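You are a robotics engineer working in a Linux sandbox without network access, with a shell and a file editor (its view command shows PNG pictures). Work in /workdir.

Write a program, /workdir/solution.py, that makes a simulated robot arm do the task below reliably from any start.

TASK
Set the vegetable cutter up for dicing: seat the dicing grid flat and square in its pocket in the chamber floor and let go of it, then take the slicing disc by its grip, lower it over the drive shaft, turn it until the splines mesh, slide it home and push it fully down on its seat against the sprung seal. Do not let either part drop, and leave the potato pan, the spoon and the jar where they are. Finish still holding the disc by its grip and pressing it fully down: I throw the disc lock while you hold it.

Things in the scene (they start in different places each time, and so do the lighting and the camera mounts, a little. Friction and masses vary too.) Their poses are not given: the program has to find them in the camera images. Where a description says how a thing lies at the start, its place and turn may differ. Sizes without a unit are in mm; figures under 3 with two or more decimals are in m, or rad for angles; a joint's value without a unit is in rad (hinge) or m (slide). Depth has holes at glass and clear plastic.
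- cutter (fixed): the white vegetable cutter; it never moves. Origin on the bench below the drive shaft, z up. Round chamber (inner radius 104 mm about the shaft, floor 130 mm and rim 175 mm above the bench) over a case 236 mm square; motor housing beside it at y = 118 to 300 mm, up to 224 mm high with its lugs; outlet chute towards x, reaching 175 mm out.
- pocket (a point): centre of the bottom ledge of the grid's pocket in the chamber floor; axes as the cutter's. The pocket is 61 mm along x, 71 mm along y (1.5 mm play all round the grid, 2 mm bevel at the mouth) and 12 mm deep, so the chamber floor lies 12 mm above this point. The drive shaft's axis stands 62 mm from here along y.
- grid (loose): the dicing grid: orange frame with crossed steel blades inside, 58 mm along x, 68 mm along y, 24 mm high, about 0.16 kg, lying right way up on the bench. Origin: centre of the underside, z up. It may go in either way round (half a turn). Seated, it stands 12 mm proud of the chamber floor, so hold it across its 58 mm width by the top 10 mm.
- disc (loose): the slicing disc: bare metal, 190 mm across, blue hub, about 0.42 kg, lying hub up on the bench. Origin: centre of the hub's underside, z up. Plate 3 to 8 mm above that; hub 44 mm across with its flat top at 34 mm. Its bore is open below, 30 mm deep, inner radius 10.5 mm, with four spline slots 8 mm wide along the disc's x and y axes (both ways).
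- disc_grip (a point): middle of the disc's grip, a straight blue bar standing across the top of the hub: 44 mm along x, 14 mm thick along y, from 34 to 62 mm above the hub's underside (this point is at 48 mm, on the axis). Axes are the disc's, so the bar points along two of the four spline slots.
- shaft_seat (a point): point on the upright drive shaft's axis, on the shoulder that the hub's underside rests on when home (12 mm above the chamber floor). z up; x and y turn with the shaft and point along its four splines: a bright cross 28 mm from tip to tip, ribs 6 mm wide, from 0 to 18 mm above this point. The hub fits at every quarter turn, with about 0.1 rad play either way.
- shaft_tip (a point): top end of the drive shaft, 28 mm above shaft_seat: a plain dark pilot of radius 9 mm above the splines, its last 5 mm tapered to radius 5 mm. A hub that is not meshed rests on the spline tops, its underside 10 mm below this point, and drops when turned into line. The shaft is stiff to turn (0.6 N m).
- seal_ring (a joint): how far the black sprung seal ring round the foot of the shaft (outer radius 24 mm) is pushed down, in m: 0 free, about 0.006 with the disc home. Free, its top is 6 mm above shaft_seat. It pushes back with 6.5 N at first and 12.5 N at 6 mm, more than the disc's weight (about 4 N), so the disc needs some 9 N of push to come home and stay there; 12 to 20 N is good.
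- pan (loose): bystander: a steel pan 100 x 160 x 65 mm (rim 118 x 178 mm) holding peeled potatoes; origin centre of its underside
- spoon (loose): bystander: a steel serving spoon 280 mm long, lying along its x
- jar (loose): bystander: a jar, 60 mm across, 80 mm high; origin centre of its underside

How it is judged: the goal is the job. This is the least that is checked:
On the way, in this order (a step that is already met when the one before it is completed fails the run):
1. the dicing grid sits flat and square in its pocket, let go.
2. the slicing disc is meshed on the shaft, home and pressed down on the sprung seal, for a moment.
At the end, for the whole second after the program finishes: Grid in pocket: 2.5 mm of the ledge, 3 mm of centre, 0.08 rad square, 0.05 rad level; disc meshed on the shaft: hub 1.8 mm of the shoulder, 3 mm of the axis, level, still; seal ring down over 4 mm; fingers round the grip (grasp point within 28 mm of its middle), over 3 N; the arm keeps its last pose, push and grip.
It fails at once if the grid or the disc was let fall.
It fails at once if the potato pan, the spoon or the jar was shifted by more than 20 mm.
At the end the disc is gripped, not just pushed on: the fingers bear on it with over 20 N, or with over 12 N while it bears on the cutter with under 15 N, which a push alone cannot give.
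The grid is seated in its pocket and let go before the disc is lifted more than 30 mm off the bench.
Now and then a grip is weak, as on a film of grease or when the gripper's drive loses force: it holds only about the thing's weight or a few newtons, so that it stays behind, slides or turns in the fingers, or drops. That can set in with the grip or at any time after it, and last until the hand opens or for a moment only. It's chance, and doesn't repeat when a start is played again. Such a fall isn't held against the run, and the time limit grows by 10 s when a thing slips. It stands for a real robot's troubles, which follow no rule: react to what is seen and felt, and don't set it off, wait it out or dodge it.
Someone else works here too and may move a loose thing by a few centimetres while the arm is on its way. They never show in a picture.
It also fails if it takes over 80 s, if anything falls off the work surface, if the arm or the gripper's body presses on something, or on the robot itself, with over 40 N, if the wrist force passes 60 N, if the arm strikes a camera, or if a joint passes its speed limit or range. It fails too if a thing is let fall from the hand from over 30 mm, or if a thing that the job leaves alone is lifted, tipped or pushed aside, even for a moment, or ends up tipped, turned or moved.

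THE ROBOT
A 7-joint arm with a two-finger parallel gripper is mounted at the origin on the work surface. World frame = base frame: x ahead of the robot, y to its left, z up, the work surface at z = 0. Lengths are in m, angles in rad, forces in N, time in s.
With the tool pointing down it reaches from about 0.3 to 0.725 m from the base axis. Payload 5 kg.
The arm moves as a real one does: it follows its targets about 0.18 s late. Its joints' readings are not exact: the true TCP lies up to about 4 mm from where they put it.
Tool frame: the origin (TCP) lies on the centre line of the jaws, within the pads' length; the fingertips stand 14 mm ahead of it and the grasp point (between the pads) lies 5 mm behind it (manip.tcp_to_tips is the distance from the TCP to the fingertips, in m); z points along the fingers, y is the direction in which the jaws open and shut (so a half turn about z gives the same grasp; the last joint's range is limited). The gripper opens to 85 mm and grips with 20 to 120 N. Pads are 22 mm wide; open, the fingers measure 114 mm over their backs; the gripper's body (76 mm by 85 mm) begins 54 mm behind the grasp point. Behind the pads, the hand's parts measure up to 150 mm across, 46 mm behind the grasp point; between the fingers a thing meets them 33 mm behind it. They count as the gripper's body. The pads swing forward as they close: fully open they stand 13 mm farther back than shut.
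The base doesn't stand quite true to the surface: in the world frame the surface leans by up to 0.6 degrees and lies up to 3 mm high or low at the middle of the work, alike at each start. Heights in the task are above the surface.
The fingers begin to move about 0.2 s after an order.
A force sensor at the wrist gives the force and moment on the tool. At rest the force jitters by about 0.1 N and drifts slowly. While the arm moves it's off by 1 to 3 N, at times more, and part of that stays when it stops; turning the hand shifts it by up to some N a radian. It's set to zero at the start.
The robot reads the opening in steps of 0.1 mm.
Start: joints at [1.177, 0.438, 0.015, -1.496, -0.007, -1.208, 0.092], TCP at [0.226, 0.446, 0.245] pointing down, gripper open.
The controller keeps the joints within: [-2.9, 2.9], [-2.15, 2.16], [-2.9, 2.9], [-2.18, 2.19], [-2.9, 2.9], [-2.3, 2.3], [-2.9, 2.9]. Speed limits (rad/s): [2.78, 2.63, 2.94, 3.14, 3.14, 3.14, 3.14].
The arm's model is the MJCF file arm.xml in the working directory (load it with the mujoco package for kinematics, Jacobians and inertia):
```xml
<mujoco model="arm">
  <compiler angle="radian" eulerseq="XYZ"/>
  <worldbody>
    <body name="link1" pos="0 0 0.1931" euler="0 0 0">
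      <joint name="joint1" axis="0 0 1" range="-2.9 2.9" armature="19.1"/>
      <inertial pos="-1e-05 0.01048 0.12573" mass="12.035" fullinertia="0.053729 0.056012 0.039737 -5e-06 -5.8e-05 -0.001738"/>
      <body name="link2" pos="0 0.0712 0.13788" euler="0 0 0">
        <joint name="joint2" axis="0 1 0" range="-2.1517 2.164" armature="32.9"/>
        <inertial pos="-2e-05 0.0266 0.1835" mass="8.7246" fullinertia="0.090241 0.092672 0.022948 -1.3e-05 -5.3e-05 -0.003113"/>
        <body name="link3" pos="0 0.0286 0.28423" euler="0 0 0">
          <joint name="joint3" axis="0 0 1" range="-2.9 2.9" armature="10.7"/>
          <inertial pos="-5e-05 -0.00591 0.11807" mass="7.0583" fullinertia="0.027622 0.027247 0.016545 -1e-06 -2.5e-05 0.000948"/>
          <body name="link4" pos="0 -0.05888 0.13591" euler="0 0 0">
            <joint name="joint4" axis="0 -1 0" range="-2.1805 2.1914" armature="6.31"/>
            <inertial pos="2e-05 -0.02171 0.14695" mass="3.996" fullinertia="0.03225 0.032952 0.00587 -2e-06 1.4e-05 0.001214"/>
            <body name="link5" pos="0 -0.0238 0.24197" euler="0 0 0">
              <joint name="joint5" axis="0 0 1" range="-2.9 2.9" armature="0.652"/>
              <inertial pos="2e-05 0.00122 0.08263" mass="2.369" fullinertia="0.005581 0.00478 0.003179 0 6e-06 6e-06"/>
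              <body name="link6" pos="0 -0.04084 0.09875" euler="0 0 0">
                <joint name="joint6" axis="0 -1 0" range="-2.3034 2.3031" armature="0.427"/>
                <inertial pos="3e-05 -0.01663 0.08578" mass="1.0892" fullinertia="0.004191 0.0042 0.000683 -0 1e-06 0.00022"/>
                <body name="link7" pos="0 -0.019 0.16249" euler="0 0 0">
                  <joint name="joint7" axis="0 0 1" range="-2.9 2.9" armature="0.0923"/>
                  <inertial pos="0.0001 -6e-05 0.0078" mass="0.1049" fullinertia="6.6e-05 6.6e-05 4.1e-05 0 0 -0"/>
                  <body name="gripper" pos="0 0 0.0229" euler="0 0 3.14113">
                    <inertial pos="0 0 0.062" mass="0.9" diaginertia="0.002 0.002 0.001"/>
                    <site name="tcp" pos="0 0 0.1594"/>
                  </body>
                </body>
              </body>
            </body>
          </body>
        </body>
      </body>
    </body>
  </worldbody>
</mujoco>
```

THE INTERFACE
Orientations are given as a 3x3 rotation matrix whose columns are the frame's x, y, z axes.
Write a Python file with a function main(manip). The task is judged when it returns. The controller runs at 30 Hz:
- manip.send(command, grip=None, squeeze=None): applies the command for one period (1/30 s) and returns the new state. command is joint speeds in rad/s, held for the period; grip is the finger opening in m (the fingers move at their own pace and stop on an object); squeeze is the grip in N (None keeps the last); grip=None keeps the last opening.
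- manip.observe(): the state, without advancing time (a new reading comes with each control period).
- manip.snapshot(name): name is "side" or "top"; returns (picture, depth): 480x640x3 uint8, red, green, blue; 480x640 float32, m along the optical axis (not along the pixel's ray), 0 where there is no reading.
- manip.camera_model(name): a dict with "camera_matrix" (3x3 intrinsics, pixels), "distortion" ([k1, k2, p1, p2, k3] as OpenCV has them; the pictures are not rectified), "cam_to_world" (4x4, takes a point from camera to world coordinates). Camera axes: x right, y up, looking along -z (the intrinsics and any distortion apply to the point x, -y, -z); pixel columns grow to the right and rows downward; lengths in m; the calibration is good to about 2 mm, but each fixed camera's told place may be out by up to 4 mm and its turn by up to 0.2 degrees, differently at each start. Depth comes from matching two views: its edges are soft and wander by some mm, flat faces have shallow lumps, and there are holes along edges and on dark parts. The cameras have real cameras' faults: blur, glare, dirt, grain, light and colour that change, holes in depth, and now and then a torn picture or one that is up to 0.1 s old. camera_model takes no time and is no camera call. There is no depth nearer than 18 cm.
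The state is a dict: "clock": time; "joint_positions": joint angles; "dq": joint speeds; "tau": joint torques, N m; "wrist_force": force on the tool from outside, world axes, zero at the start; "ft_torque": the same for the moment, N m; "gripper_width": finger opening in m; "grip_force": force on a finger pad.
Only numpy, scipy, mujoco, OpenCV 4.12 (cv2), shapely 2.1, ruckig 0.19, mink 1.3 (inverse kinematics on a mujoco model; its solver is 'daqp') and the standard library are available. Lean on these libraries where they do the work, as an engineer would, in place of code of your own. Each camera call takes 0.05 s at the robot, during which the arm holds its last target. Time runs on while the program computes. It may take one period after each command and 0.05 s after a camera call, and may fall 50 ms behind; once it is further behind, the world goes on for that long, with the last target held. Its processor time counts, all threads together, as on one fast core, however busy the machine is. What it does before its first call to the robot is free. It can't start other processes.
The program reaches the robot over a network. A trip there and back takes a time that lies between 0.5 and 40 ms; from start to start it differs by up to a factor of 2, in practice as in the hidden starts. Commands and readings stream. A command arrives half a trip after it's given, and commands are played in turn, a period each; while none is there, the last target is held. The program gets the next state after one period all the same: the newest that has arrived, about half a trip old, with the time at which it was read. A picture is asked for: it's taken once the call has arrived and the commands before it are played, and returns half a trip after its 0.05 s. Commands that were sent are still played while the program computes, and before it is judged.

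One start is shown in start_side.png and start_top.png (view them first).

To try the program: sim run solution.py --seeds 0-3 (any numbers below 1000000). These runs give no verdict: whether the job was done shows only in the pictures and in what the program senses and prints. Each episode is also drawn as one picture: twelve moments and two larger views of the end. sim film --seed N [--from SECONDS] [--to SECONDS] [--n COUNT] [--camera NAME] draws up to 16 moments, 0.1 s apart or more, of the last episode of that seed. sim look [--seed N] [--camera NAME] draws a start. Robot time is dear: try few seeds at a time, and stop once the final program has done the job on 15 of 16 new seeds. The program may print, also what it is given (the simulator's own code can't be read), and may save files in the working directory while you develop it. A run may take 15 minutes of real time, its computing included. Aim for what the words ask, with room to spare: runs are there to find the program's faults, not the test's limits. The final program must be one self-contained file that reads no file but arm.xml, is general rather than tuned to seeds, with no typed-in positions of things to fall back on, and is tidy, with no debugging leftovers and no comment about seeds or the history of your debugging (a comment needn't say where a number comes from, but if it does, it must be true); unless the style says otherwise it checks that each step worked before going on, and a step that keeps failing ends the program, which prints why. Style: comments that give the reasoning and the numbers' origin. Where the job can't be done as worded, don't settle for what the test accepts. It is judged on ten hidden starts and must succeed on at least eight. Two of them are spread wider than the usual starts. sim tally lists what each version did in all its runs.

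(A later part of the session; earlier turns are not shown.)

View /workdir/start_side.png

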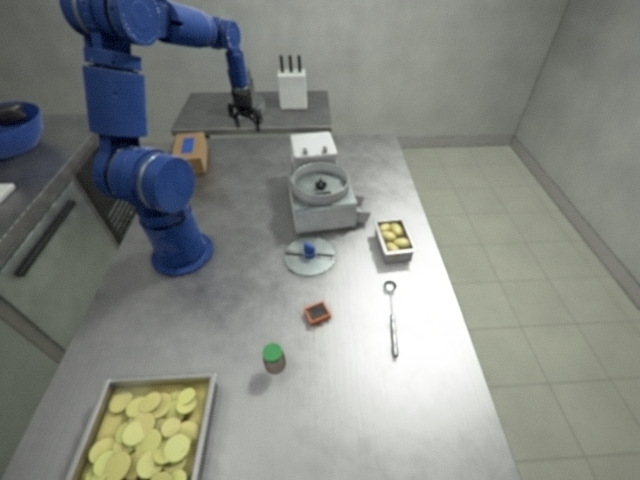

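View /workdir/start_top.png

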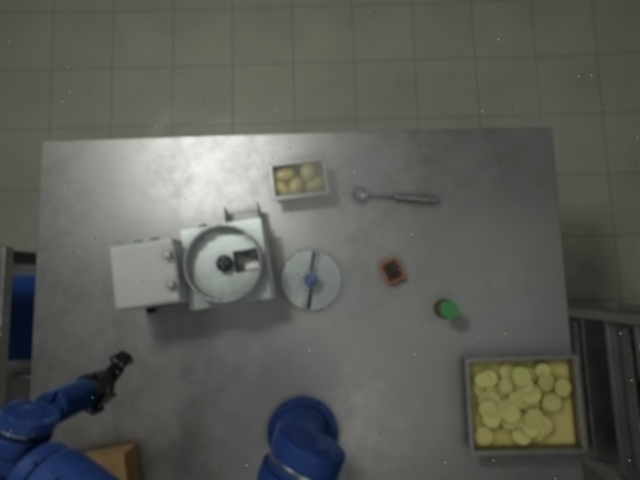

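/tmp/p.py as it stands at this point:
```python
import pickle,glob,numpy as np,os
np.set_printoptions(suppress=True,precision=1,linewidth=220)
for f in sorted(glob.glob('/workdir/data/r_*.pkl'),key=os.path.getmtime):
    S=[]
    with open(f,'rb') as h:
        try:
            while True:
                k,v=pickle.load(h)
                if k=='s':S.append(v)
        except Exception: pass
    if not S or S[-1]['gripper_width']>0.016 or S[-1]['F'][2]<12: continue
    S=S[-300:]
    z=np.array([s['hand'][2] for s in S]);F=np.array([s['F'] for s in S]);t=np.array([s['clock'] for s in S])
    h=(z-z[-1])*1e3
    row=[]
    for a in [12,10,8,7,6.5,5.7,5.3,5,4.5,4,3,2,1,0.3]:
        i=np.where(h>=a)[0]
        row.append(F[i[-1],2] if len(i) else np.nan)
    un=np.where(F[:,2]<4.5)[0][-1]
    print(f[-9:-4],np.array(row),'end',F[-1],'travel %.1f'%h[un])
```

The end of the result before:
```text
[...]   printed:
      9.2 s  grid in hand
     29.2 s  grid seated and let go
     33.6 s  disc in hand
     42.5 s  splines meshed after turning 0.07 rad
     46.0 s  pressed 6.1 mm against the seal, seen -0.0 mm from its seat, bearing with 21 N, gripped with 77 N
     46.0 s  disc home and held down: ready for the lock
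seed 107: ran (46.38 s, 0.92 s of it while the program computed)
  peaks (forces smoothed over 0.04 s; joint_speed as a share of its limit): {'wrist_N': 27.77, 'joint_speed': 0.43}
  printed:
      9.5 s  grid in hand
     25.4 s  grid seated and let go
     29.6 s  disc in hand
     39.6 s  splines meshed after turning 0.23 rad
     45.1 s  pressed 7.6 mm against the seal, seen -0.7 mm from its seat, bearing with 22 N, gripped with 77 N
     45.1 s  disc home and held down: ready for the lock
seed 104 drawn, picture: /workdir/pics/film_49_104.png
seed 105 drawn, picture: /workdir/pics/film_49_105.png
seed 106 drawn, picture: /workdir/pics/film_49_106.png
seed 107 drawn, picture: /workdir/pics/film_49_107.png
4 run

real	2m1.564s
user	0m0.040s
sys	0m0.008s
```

```bash
cd /workdir && sim run solution.py --seeds 108-111
```

View /workdir/pics/film_49_104.png

```text
seed 108: stopped at 90.00 s: out of time (90.0 s, 0.53 s of it while the program computed)
  peaks (forces smoothed over 0.04 s; joint_speed as a share of its limit): {'wrist_N': 25.61, 'joint_speed': 0.51}; upsets: ['grid was moved 27 mm at 3.4 s']
  printed:
      4.2 s  grid: the part has been moved
     14.8 s  grid in hand
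     31.8 s  the grid is caught on the pocket's mouth
     34.3 s  the grid is caught on the pocket's mouth
     36.5 s  the grid is caught on the pocket's mouth
     40.9 s  the grid is caught on the pocket's mouth
     41.7 s  grid: the grid does not go into the pocket
     56.1 s  grid in hand
     75.5 s  grid seated and let go
     80.0 s  disc in hand
     89.1 s  splines meshed after turning 0.14 rad
seed 109: ran (45.36 s, 0.39 s of it while the program computed)
  peaks (forces smoothed over 0.04 s; joint_speed as a share of its limit): {'wrist_N': 19.71, 'joint_speed': 0.63}
  printed:
      9.9 s  grid in hand
     26.1 s  grid seated and let go
     30.9 s  disc in hand
     40.5 s  splines meshed after turning 0.25 rad
     44.0 s  pressed 6.1 mm against the seal, seen -0.4 mm from its seat, bearing with 23 N, gripped with 77 N
     44.0 s  disc home and held down: ready for the lock
seed 110: ran (49.4 s, 0.54 s of it while the program computed)
  peaks (forces smoothed over 0.04 s; joint_speed as a share of its limit): {'wrist_N': 20.34, 'joint_speed': 0.62}
  printed:
      9.5 s  grid in hand
     30.4 s  grid seated and let go
     34.8 s  disc in hand
     44.0 s  splines meshed after turning 0.22 rad
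     48.1 s  pressed 6.2 mm against the seal, seen -0.6 mm from its seat, bearing with 22 N, gripped with 77 N
     48.1 s  disc home and held down: ready for the lock
seed 111: ran (44.64 s, 0.34 s of it while the program computed)
  peaks (forces smoothed over 0.04 s; joint_speed as a share of its limit): {'wrist_N': 23.0, 'joint_speed': 0.63}
  printed:
      8.1 s  grid in hand
     25.7 s  grid seated and let go
     30.1 s  disc in hand
     39.8 s  splines meshed after turning 0.20 rad
     43.3 s  pressed 5.8 mm against the seal, seen +1.2 mm from its seat, bearing with 22 N, gripped with 77 N
     43.3 s  disc home and held down: ready for the lock
seed 108 drawn, picture: /workdir/pics/film_53_108.png
seed 109 drawn, picture: /workdir/pics/film_53_109.png
seed 110 drawn, picture: /workdir/pics/film_53_110.png
seed 111 drawn, picture: /workdir/pics/film_53_111.png
4 run
```

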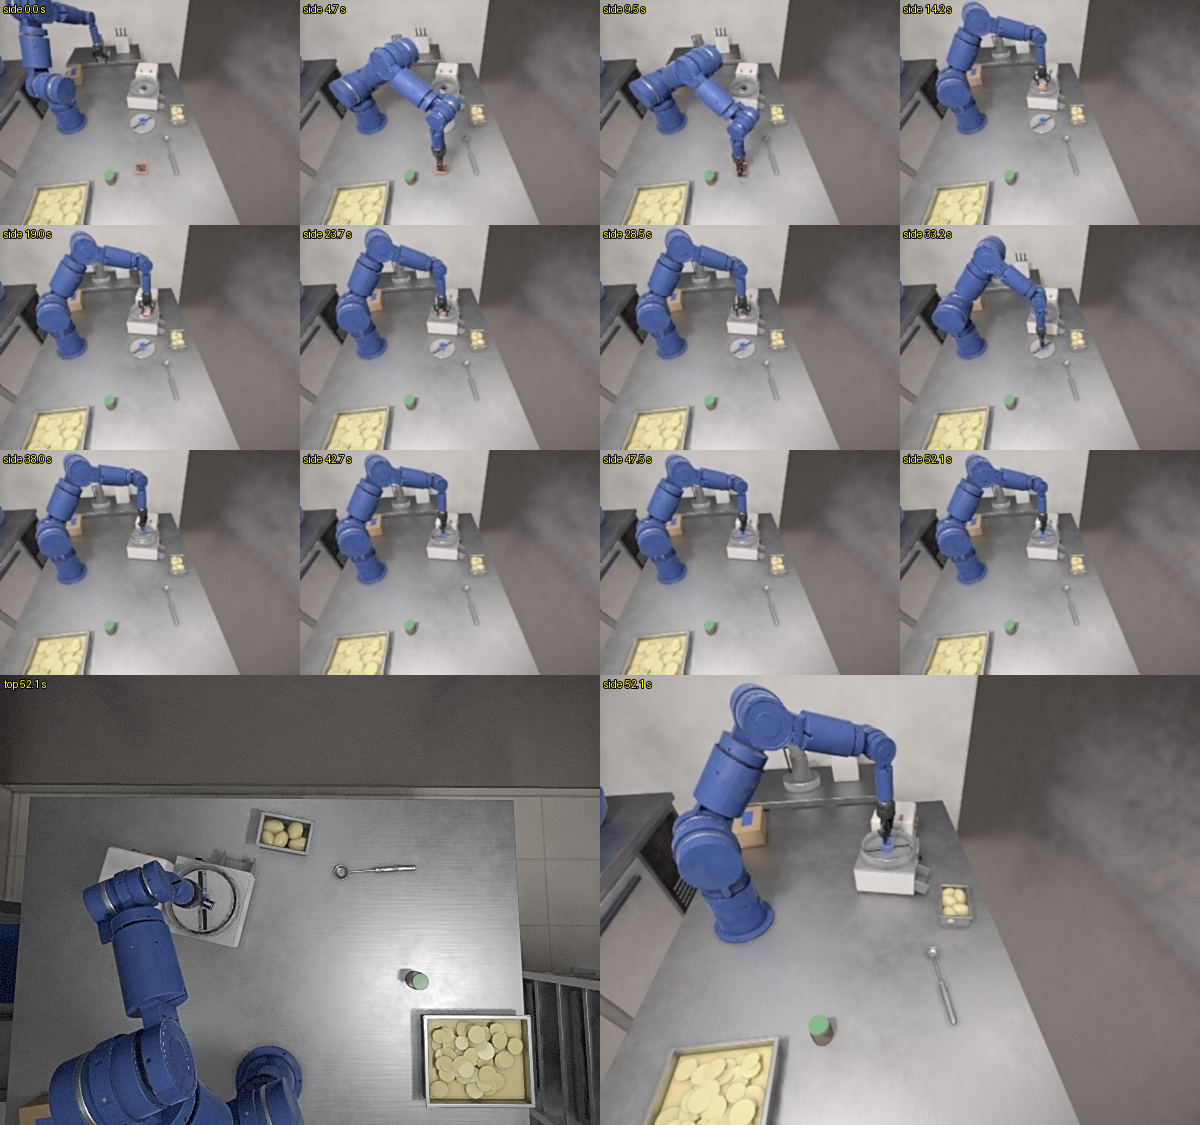

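```bash
cd /workdir && sim film --seed 108 --from 14 --to 44 --n 16 --camera side; sim film --help | head -30
```

```text
picture: /workdir/pics/part_1_108.png
usage: sim film [-h] [--seed SEED] [--from START] [--to STOP] [--n N]
                [--camera CAMERA]

options:
  -h, --help       show this help message and exit
  --seed SEED
  --from START
  --to STOP
  --n N
  --camera CAMERA
```

View /workdir/pics/part_1_108.png

```bash
cd /workdir && sim film --seed 108 --from 16 --to 34 --n 4 --camera side;  sim film --seed 108 --from 30 --to 50 --n 4 --camera top
```

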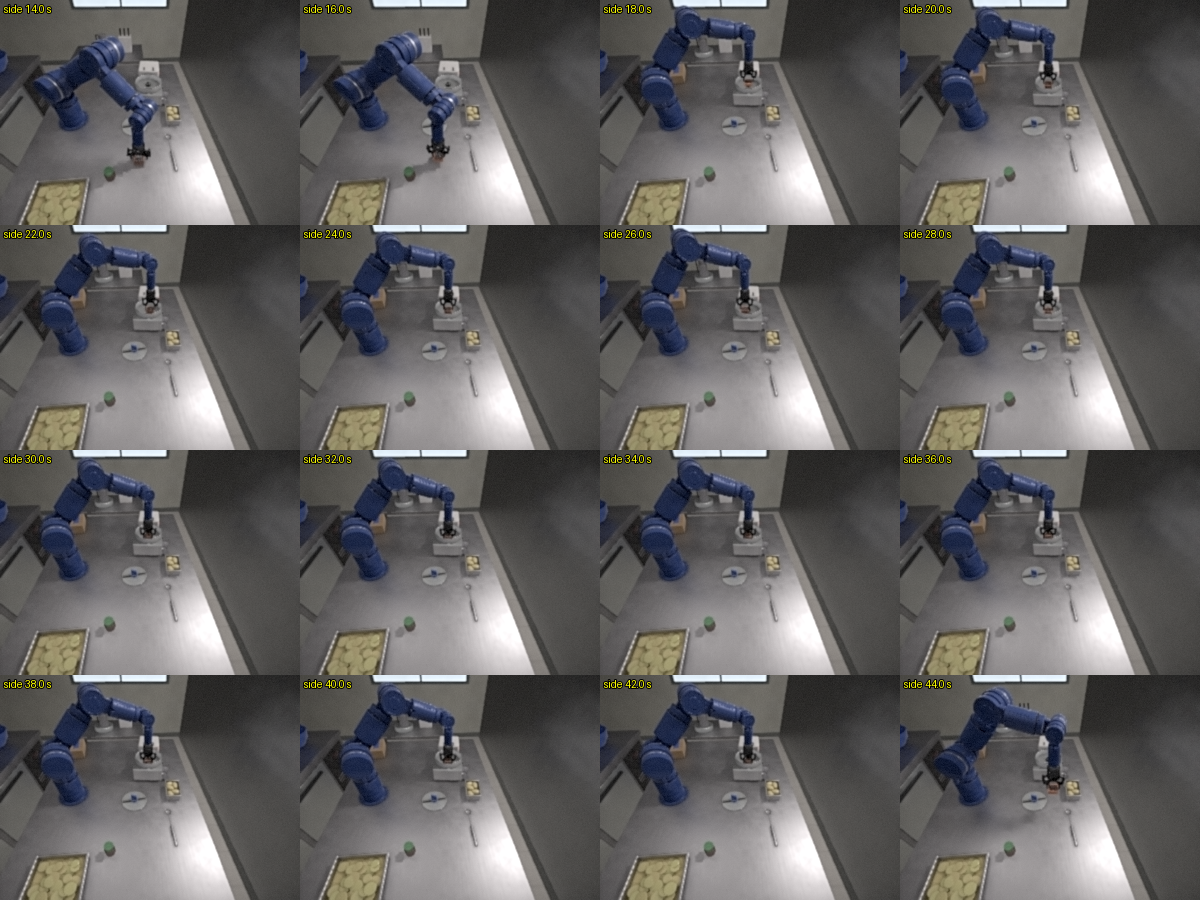

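```text
picture: /workdir/pics/part_2_108.png
picture: /workdir/pics/part_3_108.png
```

View /workdir/pics/part_2_108.png

View /workdir/pics/part_3_108.png

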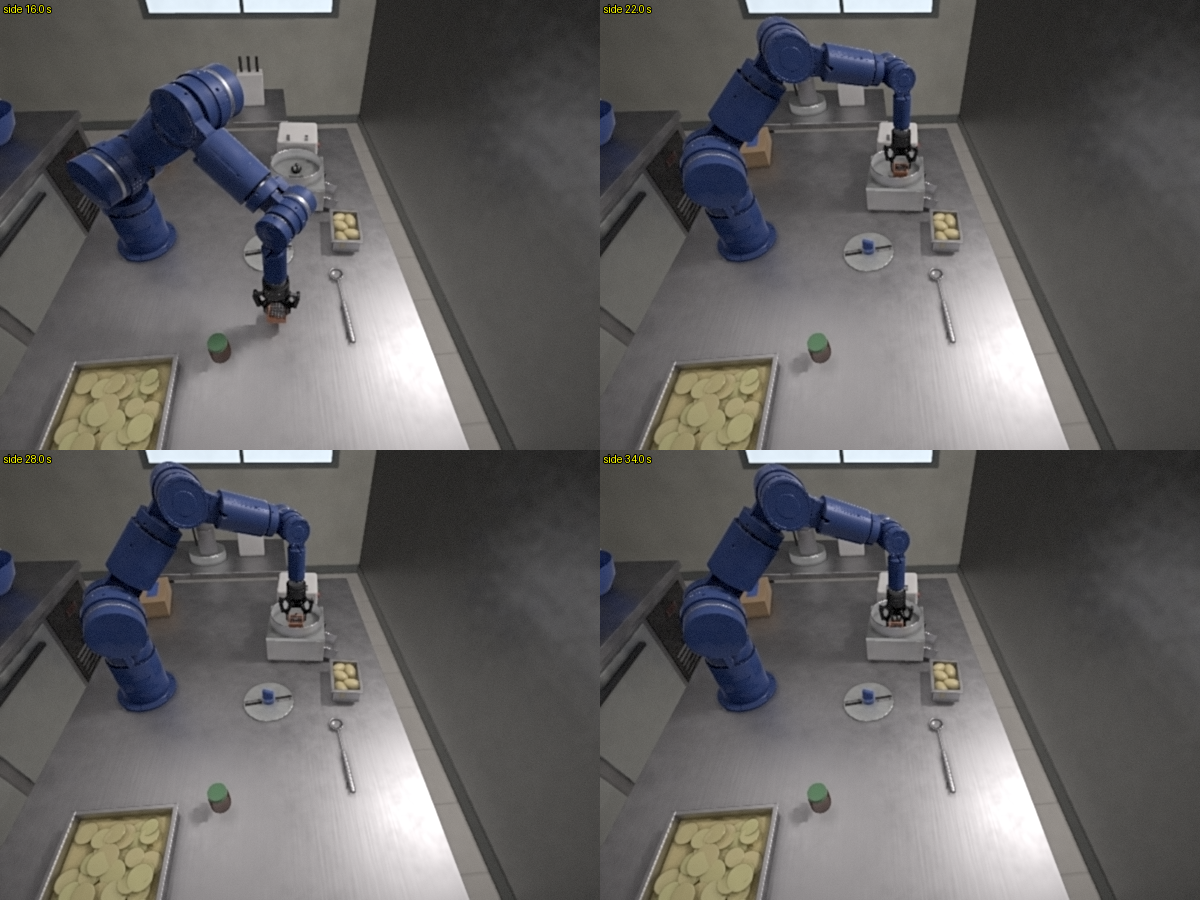

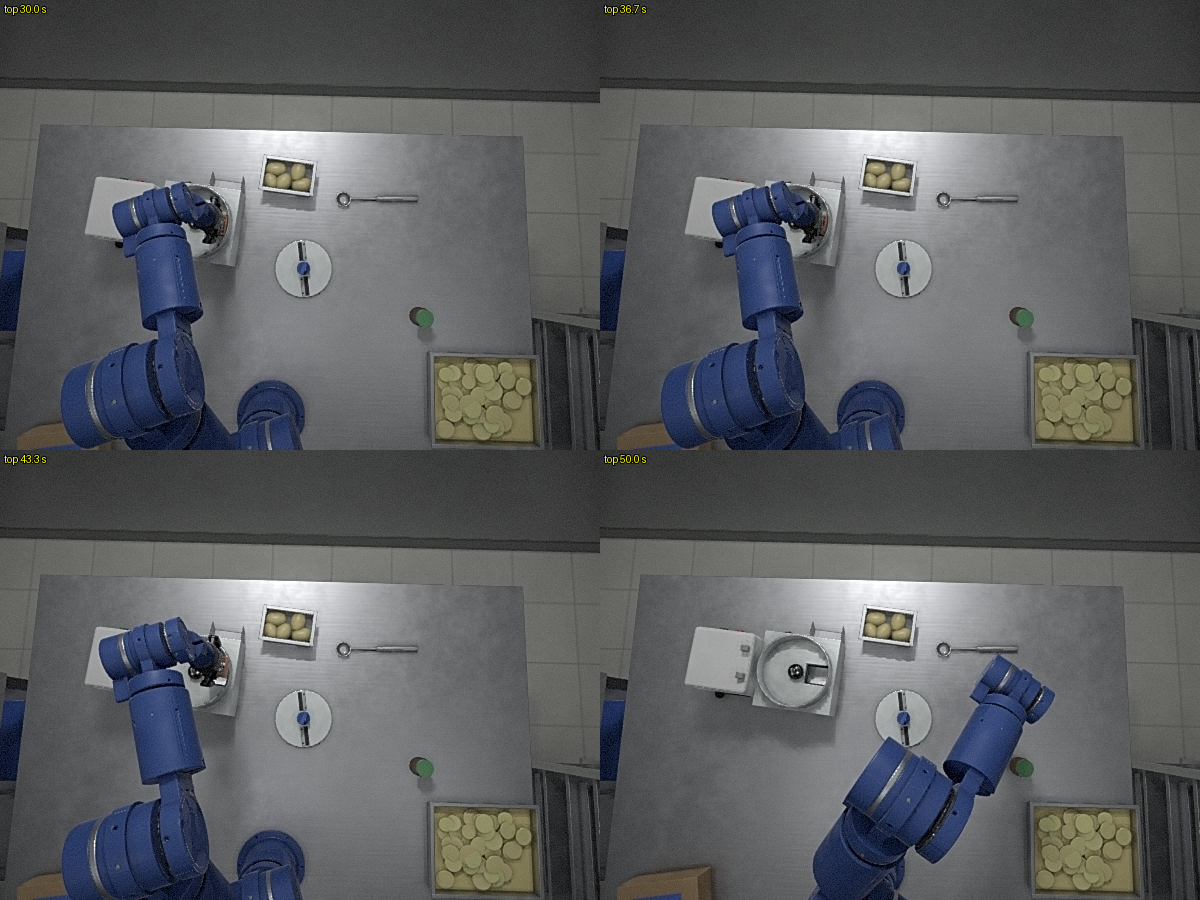

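```bash
cd /workdir && for a in "17.5 21" "22 28" "29 35" "36 43"; do set -- $a; sim film --seed 108 --from $1 --to $2 --n 4 --camera side; done; ls -t pics | head -4; python - <<'EOF'
import cv2,numpy as np,glob,os
fs=sorted(glob.glob('/workdir/pics/part_*_108.png'),key=os.path.getmtime)[-4:]
rows=[]
for f in fs:
    im=cv2.imread(f); r=[]
    for (y,x) in [(0,0),(0,600),(450,0),(450,600)]:
        c=im[y+125:y+200,x+260:x+335]
        c=cv2.convertScaleAbs(cv2.resize(c,None,fx=4,fy=4,interpolation=cv2.INTER_CUBIC),alpha=1.5)
        c[:16,:110]=im[y:y+16,x:x+110]
        r.append(c)
    rows.append(np.hstack(r))
cv2.imwrite('/tmp/z.png',np.vstack(rows))
EOF
```

View /tmp/z.png

```text
picture: /workdir/pics/part_4_108.png
picture: /workdir/pics/part_5_108.png
picture: /workdir/pics/part_6_108.png
picture: /workdir/pics/part_7_108.png
part_7_108.png
part_6_108.png
part_5_108.png
part_4_108.png
```

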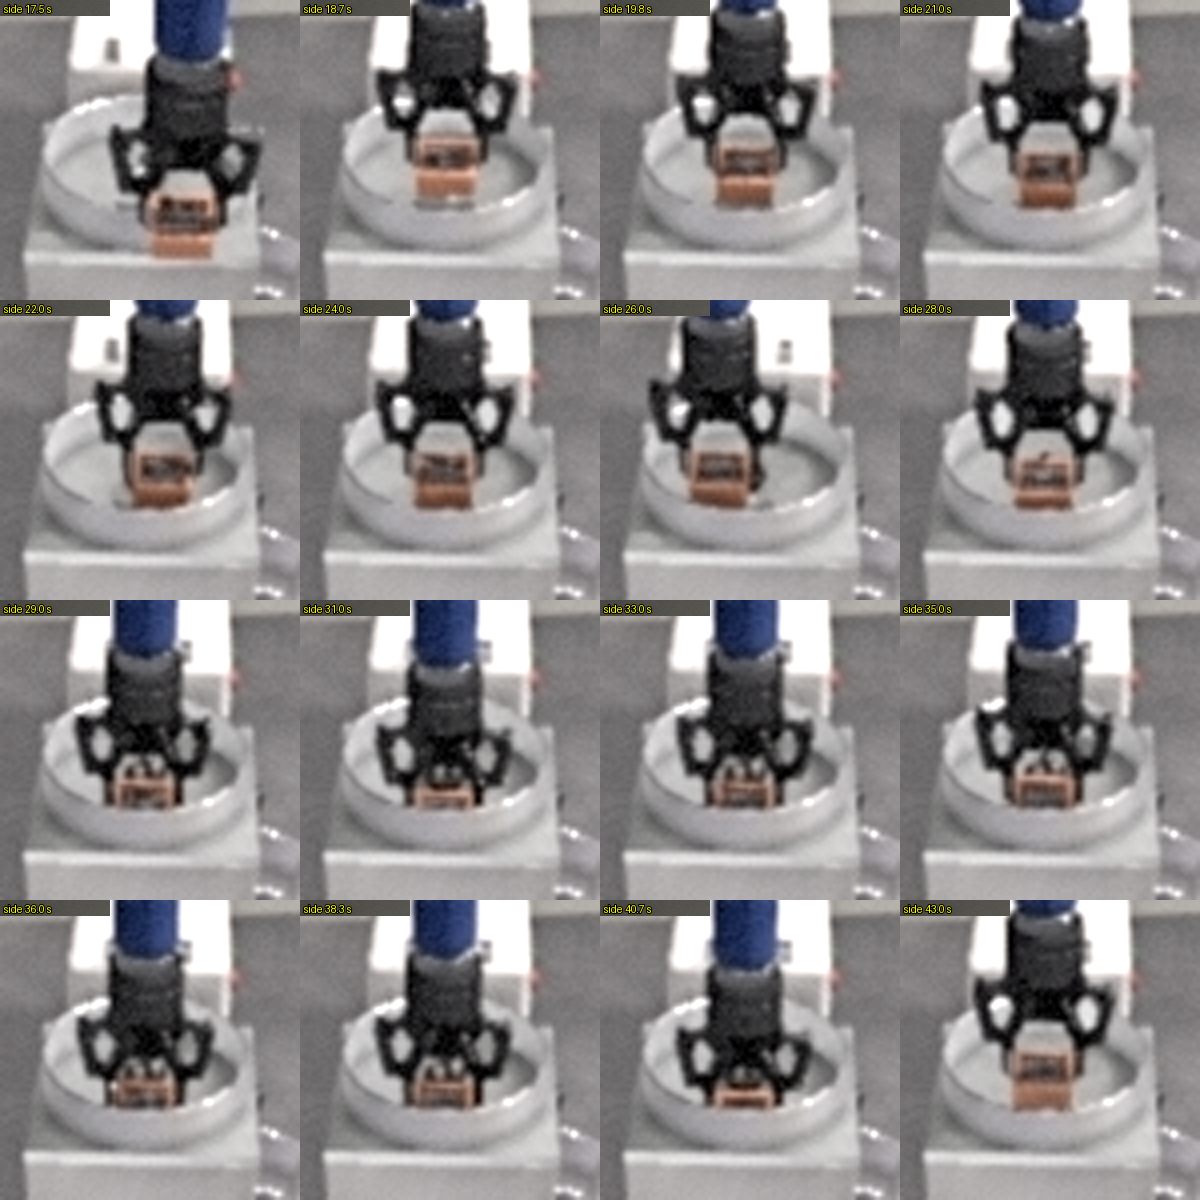

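```bash
cd /workdir && sim run dev/trial.py --seeds 108; cat dev/show.py
```

```text
seed 108: ran (55.63 s, 0.27 s of it while the program computed)
  peaks (forces smoothed over 0.04 s; joint_speed as a share of its limit): {'wrist_N': 30.23, 'joint_speed': 0.52}; upsets: ['grid was moved 27 mm at 3.2 s']
  printed:
    log 926de
         [0.0] cutter [ 0.6   0.24 -0.  ] -0.11 disc [ 0.47 -0.09  0.  ]
         [0.0] misfit 0.12
         [0.0] grid [ -24.04 -599.96    3.78] [-0.01 -0.01]
         [0.0] opening 85.0 [0.085, 0.078]
         [3.9] match 0.97 7.810249675906654
      3.9 s  grid: the part has been moved
         [6.4] seated? [-0.05 -0.01 -0.04 -0.01] [-0.36 -1.99 -2.36 -5.29] 130.25317
         [6.4] misfit 0.11
         [6.4] grid [ -36.89 -622.93    3.96] [-0. -0.]
         [6.4] opening 85.0 [0.085, 0.078]
         [8.8] match 1.0 0.0
         [13.1] zoff -2.5979130594451614
         [14.5] closed 57.348 21.23143583536148 [-0.32  0.16  1.77]
     14.5 s  grid in hand
         [15.4] lifted 55.696 78.6559796333313 [ 0.01 -0.12 -1.53]
         [17.6] carried 55.696 78.67949724197388
         [22.9] wall [ 30.31 -53.59 191.54] [-3.9   4.52  0.13]
         [26.7] wall [-36.94 -52.22 191.28] [ 3.61  2.69 -0.12]
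         [26.7] shaft error [-2.59 -2.37]
         [28.7] pre [ 0.02  0.64 19.21]
         [32.0] post [ 0.74 -1.24  1.53] [-2.    1.35 12.67]
         [32.6] offset [-1.98  0.21 -1.83]
         [34.4] seated? [0.09 0.12 0.14 0.08] [8.06 8.18 3.66 7.2 ] 130.1681
     34.4 s  grid seated and let go
         [34.4] disc [ -94.49 -343.2     1.13] [-0.01 -0.01]
         [37.1] match 1.0 0.0
         [38.9] closed 13.569999999999999 22.776246070861816 [0.08 0.07 9.9 ]
     38.9 s  disc in hand
         [39.8] lifted 12.508000000000001 74.00307297706604 [ 0.17  0.01 -4.21]
         [42.2] in hand [  2.96  -3.13 -52.96] 53.42219192209924 [-0.   -0.01] [-0. -0.] 12.508000000000001 74.10051226615906
     50.1 s  splines meshed after turning 0.28 rad
     54.3 s  pressed 10.7 mm against the seal, seen +3.3 mm from its seat, bearing with 22 N, gripped with 78 N
     54.3 s  disc home and held down: ready for the lock
seed 108 drawn, picture: /workdir/pics/film_54_108.png
1 run
import pickle,sys,numpy as np
np.set_printoptions(suppress=True,linewidth=200,precision=1,floatmode='fixed')
def read(n):
    f=open('/workdir/data/r_%s.pkl'%n,'rb');o=[]
    while 1:
        try:o.append(pickle.load(f))
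        except Exception:return o
if __name__=='__main__':
    n,a,b,k=sys.argv[1],float(sys.argv[2]),float(sys.argv[3]),int(sys.argv[4])
    S=[v for t,v in read(n) if t=='s' and a<=v['clock']<=b]
    for l in S[::k]:print('%.2f'%l['clock'],l['hand'][:3]*1e3,'%.3f'%l['hand'][3],'lead',(l['cmd']-l['hand'])[:3]*1e3,'F',l['F'],'Mz %.2f w %.1f g %.0f'%(l['ft_torque'][2],l['gripper_width']*1e3,l['grip_force']))
```

```bash
cd /workdir/dev && python show.py 926de 42 55 4
```

```text
42.02 [596.1 235.3 262.0] -0.642 lead [-1.5  3.6 -1.2] F [ 0.3  0.0 -4.3] Mz 0.03 w 12.5 g 74
42.33 [595.2 238.0 261.8] -0.638 lead [-0.6  0.9 -1.6] F [ 0.2 -0.1 -4.1] Mz 0.01 w 12.5 g 74
42.47 [595.1 238.3 261.8] -0.638 lead [-0.5  1.4 -8.3] F [ 0.4 -0.1 -4.3] Mz 0.03 w 12.5 g 74
42.60 [595.7 239.2 259.0] -0.638 lead [ -1.4   2.0 -19.0] F [ 0.8  0.1 -3.0] Mz 0.01 w 12.5 g 74
42.73 [594.9 240.2 245.9] -0.637 lead [ -0.7   2.4 -18.2] F [ 0.4 -1.3 -4.7] Mz 0.01 w 12.5 g 74
42.87 [593.8 241.2 232.3] -0.637 lead [ 0.3  1.9 -9.3] F [ 0.5  0.7 -4.1] Mz 0.03 w 12.5 g 74
43.00 [593.9 242.2 225.4] -0.637 lead [ 0.2  1.0 -2.6] F [ 0.0  0.1 -4.6] Mz 0.02 w 12.5 g 74
43.13 [594.5 242.6 224.1] -0.637 lead [-0.4  0.5 -1.3] F [ 0.3  0.0 -4.1] Mz 0.02 w 12.5 g 74
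43.27 [594.7 242.7 223.7] -0.637 lead [-0.6  0.5 -0.9] F [ 0.3  0.0 -4.0] Mz 0.03 w 12.5 g 74
43.40 [594.6 242.6 223.5] -0.637 lead [-0.7  0.7 -0.9] F [ 0.3 -0.2 -4.0] Mz 0.01 w 12.5 g 74
43.53 [594.5 242.6 223.2] -0.637 lead [-0.7  0.8 -0.8] F [ 0.1  0.0 -4.1] Mz 0.01 w 12.5 g 74
43.67 [594.4 242.5 222.9] -0.638 lead [-0.7  1.0 -0.6] F [ 0.3 -0.1 -4.0] Mz 0.02 w 12.5 g 74
43.80 [594.3 242.7 222.8] -0.638 lead [-0.6  0.9 -0.6] F [ 0.1 -0.0  0.1] Mz 0.03 w 12.5 g 74
43.93 [594.1 243.3 222.6] -0.637 lead [-0.4  0.3 -1.3] F [ 0.1  0.0 -0.2] Mz 0.02 w 12.5 g 74
44.07 [594.1 243.3 222.2] -0.637 lead [-0.4  0.2 -1.6] F [ 0.2 -0.1 -0.1] Mz 0.02 w 12.5 g 74
44.20 [594.1 243.3 221.6] -0.637 lead [-0.4  0.3 -1.9] F [ 0.1 -0.0  0.0] Mz 0.02 w 12.5 g 74
44.33 [594.1 243.4 221.1] -0.637 lead [-0.4  0.2 -2.1] F [-0.1  0.1 -0.0] Mz 0.02 w 12.5 g 74
44.47 [594.2 243.3 220.6] -0.637 lead [-0.5  0.2 -2.4] F [-0.2 -0.1 -0.1] Mz 0.01 w 12.5 g 74
44.60 [594.1 243.7 219.9] -0.637 lead [-0.4 -0.1 -2.6] F [-0.3  0.3 -0.0] Mz 0.02 w 12.5 g 74
44.73 [594.1 243.7 219.4] -0.637 lead [-0.4 -0.2 -2.8] F [-0.0 -0.1  0.2] Mz 0.01 w 12.5 g 74
44.87 [594.0 243.7 217.7] -0.637 lead [-0.2 -0.1 -2.0] F [-0.2  0.1 -0.1] Mz 0.01 w 12.5 g 74
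45.00 [593.9 243.6 216.5] -0.637 lead [-0.2 -0.0 -1.5] F [-0.1 -0.1 -0.3] Mz 0.02 w 12.5 g 74
45.13 [593.9 243.9 215.8] -0.637 lead [-0.1 -0.3 -1.7] F [-0.4 -0.2 -0.1] Mz 0.03 w 12.5 g 74
45.27 [593.7 244.3 215.2] -0.636 lead [-0.0 -0.7 -1.7] F [ 0.3 -3.1  3.8] Mz 0.02 w 12.5 g 75
45.40 [593.7 244.3 214.6] -0.636 lead [-0.0 -0.7 -1.6] F [ 1.6 -5.8 -0.5] Mz 0.02 w 12.5 g 74
45.53 [593.4 244.1 213.6] -0.619 lead [ 0.3 -0.5 -1.3] F [ 1.6 -7.5  1.8] Mz 0.00 w 12.5 g 74
45.67 [593.4 244.0 212.9] -0.609 lead [ 0.3 -0.5 -1.3] F [ 1.3 -8.4  1.7] Mz -0.01 w 12.5 g 74
45.80 [593.4 244.1 212.2] -0.606 lead [ 0.3 -0.5 -1.3] F [ 1.4 -9.1  2.0] Mz -0.00 w 12.5 g 74
45.93 [593.4 244.0 211.6] -0.605 lead [ 0.3 -0.4 -1.3] F [ 1.8 -9.5  1.9] Mz 0.00 w 12.5 g 74
46.07 [593.4 244.0 211.0] -0.605 lead [ 0.3 -0.4 -1.4] F [ 1.8 -9.9  2.1] Mz -0.01 w 12.5 g 74
46.20 [593.4 244.0 210.2] -0.605 lead [ 0.3 -0.4 -1.3] F [  1.8 -10.2   2.1] Mz -0.01 w 12.5 g 74
46.33 [593.4 244.0 209.7] -0.605 lead [ 0.3 -0.4 -1.4] F [  1.2 -10.0   6.5] Mz -0.02 w 12.5 g 75
46.47 [593.4 244.0 209.5] -0.594 lead [ 0.3 -0.4 -1.4] F [ -0.2 -10.1   9.5] Mz -0.04 w 12.5 g 76
46.60 [593.3 243.9 209.2] -0.559 lead [ 0.4 -0.4 -1.4] F [ -0.4 -10.2   9.7] Mz -0.08 w 12.5 g 76
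46.73 [593.4 243.9 209.0] -0.516 lead [ 0.3 -0.4 -1.3] F [  1.9 -11.4   5.5] Mz -0.07 w 12.5 g 75
46.87 [593.7 244.0 208.7] -0.472 lead [ 0.0 -0.5 -1.7] F [  4.1 -12.3   1.3] Mz -0.07 w 12.5 g 74
47.00 [593.8 244.1 208.4] -0.451 lead [-0.1 -0.6 -2.2] F [  4.5 -13.2   2.6] Mz -0.09 w 12.5 g 75
47.13 [594.0 244.2 207.4] -0.444 lead [-0.3 -0.6 -1.7] F [  5.9 -13.3   4.0] Mz -0.11 w 12.5 g 75
47.27 [594.0 244.2 206.6] -0.443 lead [-0.3 -0.6 -1.4] F [  6.2 -13.7   4.6] Mz -0.15 w 12.5 g 75
47.40 [594.0 244.1 206.2] -0.424 lead [-0.3 -0.5 -1.5] F [  5.9 -15.3   5.4] Mz -0.27 w 12.5 g 75
47.53 [594.0 244.0 205.8] -0.388 lead [-0.3 -0.5 -1.5] F [  7.6 -18.4   7.1] Mz -0.37 w 12.5 g 75
47.67 [594.1 243.8 205.5] -0.369 lead [-0.4 -0.2 -1.5] F [  6.7 -18.5   7.2] Mz -0.38 w 12.5 g 75
47.80 [594.2 243.7 205.2] -0.363 lead [-0.5 -0.1 -1.5] F [  7.2 -19.1   7.4] Mz -0.37 w 12.5 g 76
47.93 [594.2 243.7 204.9] -0.362 lead [-0.5 -0.1 -1.5] F [  7.2 -19.5   7.7] Mz -0.36 w 12.5 g 76
48.07 [594.2 243.6 204.5] -0.361 lead [-0.5 -0.1 -1.5] F [  7.1 -19.5   7.8] Mz -0.37 w 12.5 g 76
48.20 [594.2 243.6 204.3] -0.361 lead [-0.5 -0.0 -1.5] F [  7.4 -19.8   7.7] Mz -0.38 w 12.5 g 76
48.33 [594.2 243.6 204.0] -0.361 lead [-0.5 -0.0 -1.5] F [  7.3 -20.1   7.8] Mz -0.39 w 12.5 g 76
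48.47 [594.2 243.6 203.7] -0.361 lead [-0.5  0.0 -1.5] F [  7.5 -20.2   7.6] Mz -0.39 w 12.5 g 76
48.60 [594.2 243.6 203.5] -0.361 lead [-0.5 -0.0 -1.6] F [  7.9 -20.5   7.2] Mz -0.39 w 12.5 g 76
48.73 [594.2 243.6 203.1] -0.361 lead [-0.5  0.0 -1.6] F [  7.8 -20.7   7.8] Mz -0.40 w 12.5 g 76
48.87 [594.2 243.6 202.9] -0.361 lead [-0.5  0.0 -1.5] F [  7.6 -21.0   7.8] Mz -0.39 w 12.5 g 76
49.00 [594.2 243.6 202.6] -0.361 lead [-0.5  0.0 -1.5] F [  7.7 -21.3   8.4] Mz -0.43 w 12.5 g 76
49.13 [594.2 243.6 202.4] -0.361 lead [-0.5  0.0 -1.6] F [  7.8 -21.3   9.1] Mz -0.41 w 12.5 g 76
49.27 [594.2 243.5 202.1] -0.361 lead [-0.5  0.0 -1.5] F [  7.8 -21.7   8.1] Mz -0.42 w 12.5 g 76
49.40 [594.3 243.5 202.0] -0.361 lead [-0.5  0.0 -1.6] F [  8.0 -21.7   8.4] Mz -0.43 w 12.5 g 76
49.53 [594.2 243.5 201.7] -0.361 lead [-0.5  0.0 -1.5] F [  7.8 -21.7   9.2] Mz -0.44 w 12.5 g 76
49.67 [594.2 243.5 201.5] -0.361 lead [-0.5  0.1 -1.5] F [  8.2 -22.0   8.6] Mz -0.44 w 12.5 g 76
49.80 [594.2 243.5 201.3] -0.361 lead [-0.5  0.0 -1.5] F [  7.7 -22.0   9.9] Mz -0.46 w 12.5 g 76
49.93 [594.2 243.5 201.1] -0.361 lead [-0.5  0.0 -1.5] F [  8.1 -22.4   8.4] Mz -0.45 w 12.5 g 76
50.07 [594.3 243.5 200.9] -0.361 lead [-0.6  0.1 -1.5] F [  7.9 -22.2   9.9] Mz -0.46 w 12.5 g 76
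50.20 [594.3 243.5 200.7] -0.361 lead [-0.5  0.0 -1.7] F [  8.1 -22.4   8.9] Mz -0.47 w 12.5 g 76
50.33 [594.2 243.5 200.4] -0.361 lead [-0.5  0.0 -1.8] F [  8.1 -22.6   9.9] Mz -0.47 w 12.5 g 76
50.47 [594.2 243.5 200.1] -0.361 lead [-0.5  0.1 -1.9] F [  8.3 -22.9   9.4] Mz -0.48 w 12.5 g 76
50.60 [594.3 243.5 199.7] -0.361 lead [-0.5  0.1 -1.8] F [  8.1 -23.2  10.9] Mz -0.49 w 12.5 g 76
50.73 [594.3 243.4 199.4] -0.361 lead [-0.6  0.1 -1.9] F [  7.5 -21.5  10.3] Mz -0.48 w 12.5 g 76
50.87 [594.3 243.4 199.0] -0.361 lead [-0.6  0.2 -1.9] F [  7.6 -21.9  10.5] Mz -0.49 w 12.5 g 76
51.00 [594.3 243.4 198.6] -0.361 lead [-0.6  0.1 -1.9] F [  7.3 -22.2  10.7] Mz -0.49 w 12.5 g 76
51.13 [594.3 243.4 198.2] -0.361 lead [-0.6  0.2 -1.9] F [  7.7 -23.0  12.9] Mz -0.51 w 12.5 g 76
51.27 [594.4 243.4 198.2] -0.361 lead [-0.7  0.2 -2.1] F [  7.3 -23.8  16.6] Mz -0.52 w 12.5 g 77
51.40 [594.4 243.4 198.0] -0.361 lead [-0.7  0.2 -2.1] F [  7.1 -24.1  17.3] Mz -0.53 w 12.5 g 77
51.53 [594.4 243.4 197.9] -0.361 lead [-0.7  0.2 -2.1] F [  7.3 -24.1  16.9] Mz -0.53 w 12.5 g 77
51.67 [594.4 243.4 197.9] -0.361 lead [-0.7  0.2 -2.2] F [  6.7 -24.3  18.6] Mz -0.53 w 12.5 g 77
51.80 [594.4 243.4 197.8] -0.361 lead [-0.7  0.2 -2.3] F [  6.9 -24.3  18.6] Mz -0.53 w 12.5 g 77
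51.93 [594.4 243.4 197.7] -0.361 lead [-0.7  0.2 -2.3] F [  7.1 -24.4  17.3] Mz -0.51 w 12.5 g 77
52.07 [594.5 243.3 197.6] -0.361 lead [-0.8  0.2 -2.5] F [  6.6 -24.6  19.1] Mz -0.53 w 12.5 g 77
52.20 [594.5 243.4 197.5] -0.361 lead [-0.8  0.2 -2.5] F [  6.8 -24.7  18.8] Mz -0.54 w 12.5 g 77
52.33 [594.4 243.4 197.4] -0.361 lead [-0.7  0.2 -2.6] F [  6.8 -24.9  16.9] Mz -0.53 w 12.5 g 77
52.47 [594.5 243.4 197.3] -0.361 lead [-0.7  0.2 -2.7] F [  6.5 -24.9  19.2] Mz -0.53 w 12.5 g 77
52.60 [594.4 243.4 197.2] -0.361 lead [-0.7  0.2 -2.7] F [  6.4 -24.8  19.2] Mz -0.53 w 12.5 g 77
52.73 [594.5 243.3 197.2] -0.361 lead [-0.8  0.2 -2.8] F [  5.7 -23.4  16.7] Mz -0.55 w 12.5 g 77
52.87 [594.5 243.3 197.0] -0.361 lead [-0.8  0.3 -2.9] F [  5.6 -23.2  19.6] Mz -0.54 w 12.5 g 78
53.00 [594.5 243.3 197.0] -0.361 lead [-0.8  0.3 -2.9] F [  5.5 -23.4  19.3] Mz -0.55 w 12.5 g 78
53.13 [594.5 243.3 196.9] -0.361 lead [-0.8  0.3 -3.0] F [  5.5 -23.8  18.5] Mz -0.54 w 12.5 g 78
53.27 [594.5 243.3 196.2] -0.361 lead [-0.8  0.3 -2.4] F [  6.3 -23.6  19.8] Mz -0.56 w 12.5 g 78
53.40 [594.5 243.3 195.9] -0.361 lead [-0.8  0.3 -2.2] F [  6.3 -23.9  20.1] Mz -0.57 w 12.5 g 78
53.53 [594.5 243.2 195.8] -0.361 lead [-0.8  0.3 -2.2] F [  6.3 -24.0  21.2] Mz -0.58 w 12.5 g 78
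53.67 [594.5 243.3 195.8] -0.361 lead [-0.8  0.3 -2.2] F [  6.2 -23.9  21.5] Mz -0.57 w 12.5 g 78
53.80 [594.5 243.3 195.8] -0.361 lead [-0.8  0.3 -2.2] F [  6.2 -24.0  21.8] Mz -0.57 w 12.5 g 78
54.12 [594.5 243.3 195.8] -0.361 lead [-0.8  0.3 -2.2] F [  6.0 -23.9  21.5] Mz -0.56 w 12.5 g 78
54.25 [594.5 243.3 195.8] -0.361 lead [-0.8  0.3 -2.2] F [  6.0 -23.9  21.5] Mz -0.58 w 12.5 g 78
```

```bash
cd /workdir/dev && cat > /tmp/p.py <<'EOF'
import pickle,glob,numpy as np,os
np.set_printoptions(suppress=True,precision=1,linewidth=250)
for f in sorted(glob.glob('/workdir/data/r_*.pkl'),key=os.path.getmtime):
    S=[]
    with open(f,'rb') as h:
        try:
            while True:
                k,v=pickle.load(h)
                if k=='s':S.append(v)
        except Exception: pass
    if not S or S[-1]['gripper_width']>0.016 or S[-1]['F'][2]<12: continue
    S=S[-400:]
    z=np.array([s['hand'][2] for s in S]);F=np.array([s['F'] for s in S]);M=np.array([s['ft_torque'][2] for s in S])
    h=(z-z[-1])*1e3+(4 if '926de' in f else 0)
    row=[]
    for a in [21,19,15,12,9,7,4,1]:
        i=np.where(h>=a)[0][-1]
        row.append('%5.1f %5.1f %4.1f %5.2f'%(*F[i],M[i]-M[np.where(h>=27)[0][-1]]))
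    print(f[-9:-4],' |'.join(row))
EOF
python /tmp/p.py
```

```text
62a50  -0.1   0.0 -0.2 -0.02 | -0.1   0.0 -0.2 -0.00 |  0.1  -0.6  0.2  0.00 | -0.0  -0.4  0.0  0.01 |  0.2   0.3 -0.1  0.00 | -0.1   0.3 -0.0  0.01 | -1.2   0.9  8.0  0.00 |  0.4  -3.2 11.1 -0.02
3332f   0.1  -0.0 -0.0  0.00 | -0.3  -0.0 -0.1 -0.01 | -1.9   1.1  0.6 -0.02 | -1.8   0.9  0.6 -0.00 | -0.9  -0.1  0.1  0.01 | -0.8  -0.1  0.1  0.01 | -2.1   0.1  8.4  0.01 | -2.3   0.3 11.3  0.01
868a6   0.2   0.0 -0.2  0.01 |  0.1   0.1 -0.2  0.00 | -0.0   0.6  0.1  0.03 |  0.1   1.5  0.7  0.04 |  0.2   1.5  0.5  0.03 |  0.0   1.3  0.8  0.01 | -1.3   2.3  8.6  0.03 | -1.7   2.3 11.8  0.03
2362d  -0.1   0.0 -0.1  0.00 | -0.0   0.3  0.3 -0.02 | -0.2  -0.0  0.1  0.03 | -0.5  -0.6  0.6  0.02 | -0.9  -0.7  0.5  0.01 | -1.2  -0.5  0.6  0.01 | -4.0   3.2  8.5  0.03 | -3.8   3.5 11.7  0.03
39486   0.3   0.1  0.1 -0.00 |  0.3   0.3 -0.0  0.01 |  0.2   0.4 -0.0 -0.00 |  0.0  -0.1  0.0 -0.01 |  0.0  -0.0 -0.1 -0.02 | -2.7   2.2  0.8  0.04 | -4.8   2.5  9.2  0.02 | -4.5   3.3 12.2  0.03
7cd50  -0.2  -0.1 -0.0  0.00 |  0.2  -0.0  0.2  0.01 | -0.2   0.1  0.1  0.01 | -0.2   0.3 -0.1  0.01 | -0.2   0.0  0.1  0.01 | -0.3   0.3 -0.2  0.00 | -2.0  -0.0  8.0  0.01 | -1.8   0.4 11.2  0.01
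59c31   0.0  -0.3 -0.1 -0.00 |  0.2  -0.4 -0.1 -0.01 | -0.8   1.8  1.0 -0.03 | -1.4   2.0  0.5 -0.03 | -0.6   0.6  0.1 -0.00 | -0.6   0.8  0.1 -0.02 | -2.0   2.5  8.3  0.01 | -3.0   2.9 11.2  0.00
4b2fc  -0.3   0.0  0.2  0.01 |  0.1   0.1  0.2  0.00 |  0.8   1.2  5.8 -0.02 |  1.8   5.2  1.8 -0.08 |  1.6   5.3  1.9 -0.10 |  1.8   5.9  2.2 -0.11 |  0.0  10.9 11.9 -0.25 | -0.5  10.7 15.7 -0.26
ded43   0.2   0.1  0.2 -0.02 |  0.0   0.0 -0.0 -0.00 |  2.1  -1.7  0.7 -0.04 |  2.8  -2.8  1.0 -0.01 |  3.4  -3.3  1.3 -0.00 |  3.5  -3.9  1.4  0.01 |  2.4  -3.4  9.5 -0.01 |  1.6  -4.2 12.8 -0.00
d2fb2   0.1  -0.3 -0.1 -0.01 | -0.0  -0.1 -0.3 -0.00 |  0.7   0.7  0.1 -0.00 |  1.3   3.3  0.7  0.02 |  2.3   4.2  1.0  0.04 |  2.0   4.8  0.8  0.05 |  0.0   6.1  9.2  0.04 | -0.9   6.3 12.3  0.05
a0d01  -0.3   0.1  0.1 -0.02 | -0.2   0.1  0.3  0.00 |  0.2  -1.1  0.5  0.03 |  0.6  -1.8  0.6  0.02 | -0.2  -0.1  0.5  0.03 | -0.4   0.0  0.2  0.04 | -1.6   4.6  8.3  0.02 | -0.8   4.9 11.1  0.02
cb219   0.9  -0.4  0.1 -0.01 |  1.4  -0.8  0.5 -0.02 |  2.4  -4.7  1.7 -0.09 |  3.2  -6.6  1.9 -0.07 |  4.0  -7.7  2.7 -0.12 |  4.6  -8.3  2.4 -0.14 |  3.1 -10.6 11.7 -0.13 |  2.3 -11.7 14.8 -0.16
d5a9a   0.1   0.1 -0.1 -0.01 |  0.1   0.4  0.3  0.00 |  0.9   0.9  0.4  0.00 |  1.0   1.0  0.7 -0.01 |  1.7  -1.5  1.0 -0.00 |  1.6  -1.2  0.8 -0.02 | -0.1  -0.1  8.7 -0.02 | -1.1  -0.6 11.8 -0.04
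ce4da   1.1   2.5  0.6 -0.01 |  1.1   3.9  0.7  0.01 | -1.5   8.0  2.1  0.10 | -1.6   9.0  2.3  0.14 | -2.2  10.1  2.8  0.16 | -1.5   9.0  2.0  0.13 | -2.8   7.6 10.5  0.12 | -3.5   7.7 14.0  0.14
2cf31   0.2   0.0  0.0 -0.00 |  0.1  -0.1  0.2 -0.02 |  1.0  -0.6  0.4 -0.01 |  1.6  -3.0  1.5  0.01 |  0.6  -0.2  0.2 -0.02 |  0.7  -0.3  0.2 -0.02 | -0.4  -0.3  8.5 -0.02 | -0.7  -0.2 11.6 -0.03
926de   1.3  -8.4  1.7 -0.04 |  1.8  -9.9  2.1 -0.03 |  6.2 -13.4  4.1 -0.17 |  7.5 -20.2  7.4 -0.40 |  8.3 -22.4  8.6 -0.49 |  7.5 -21.8 10.5 -0.51 |  6.1 -23.9 21.6 -0.61 |  6.1 -23.9 21.6 -0.61
```

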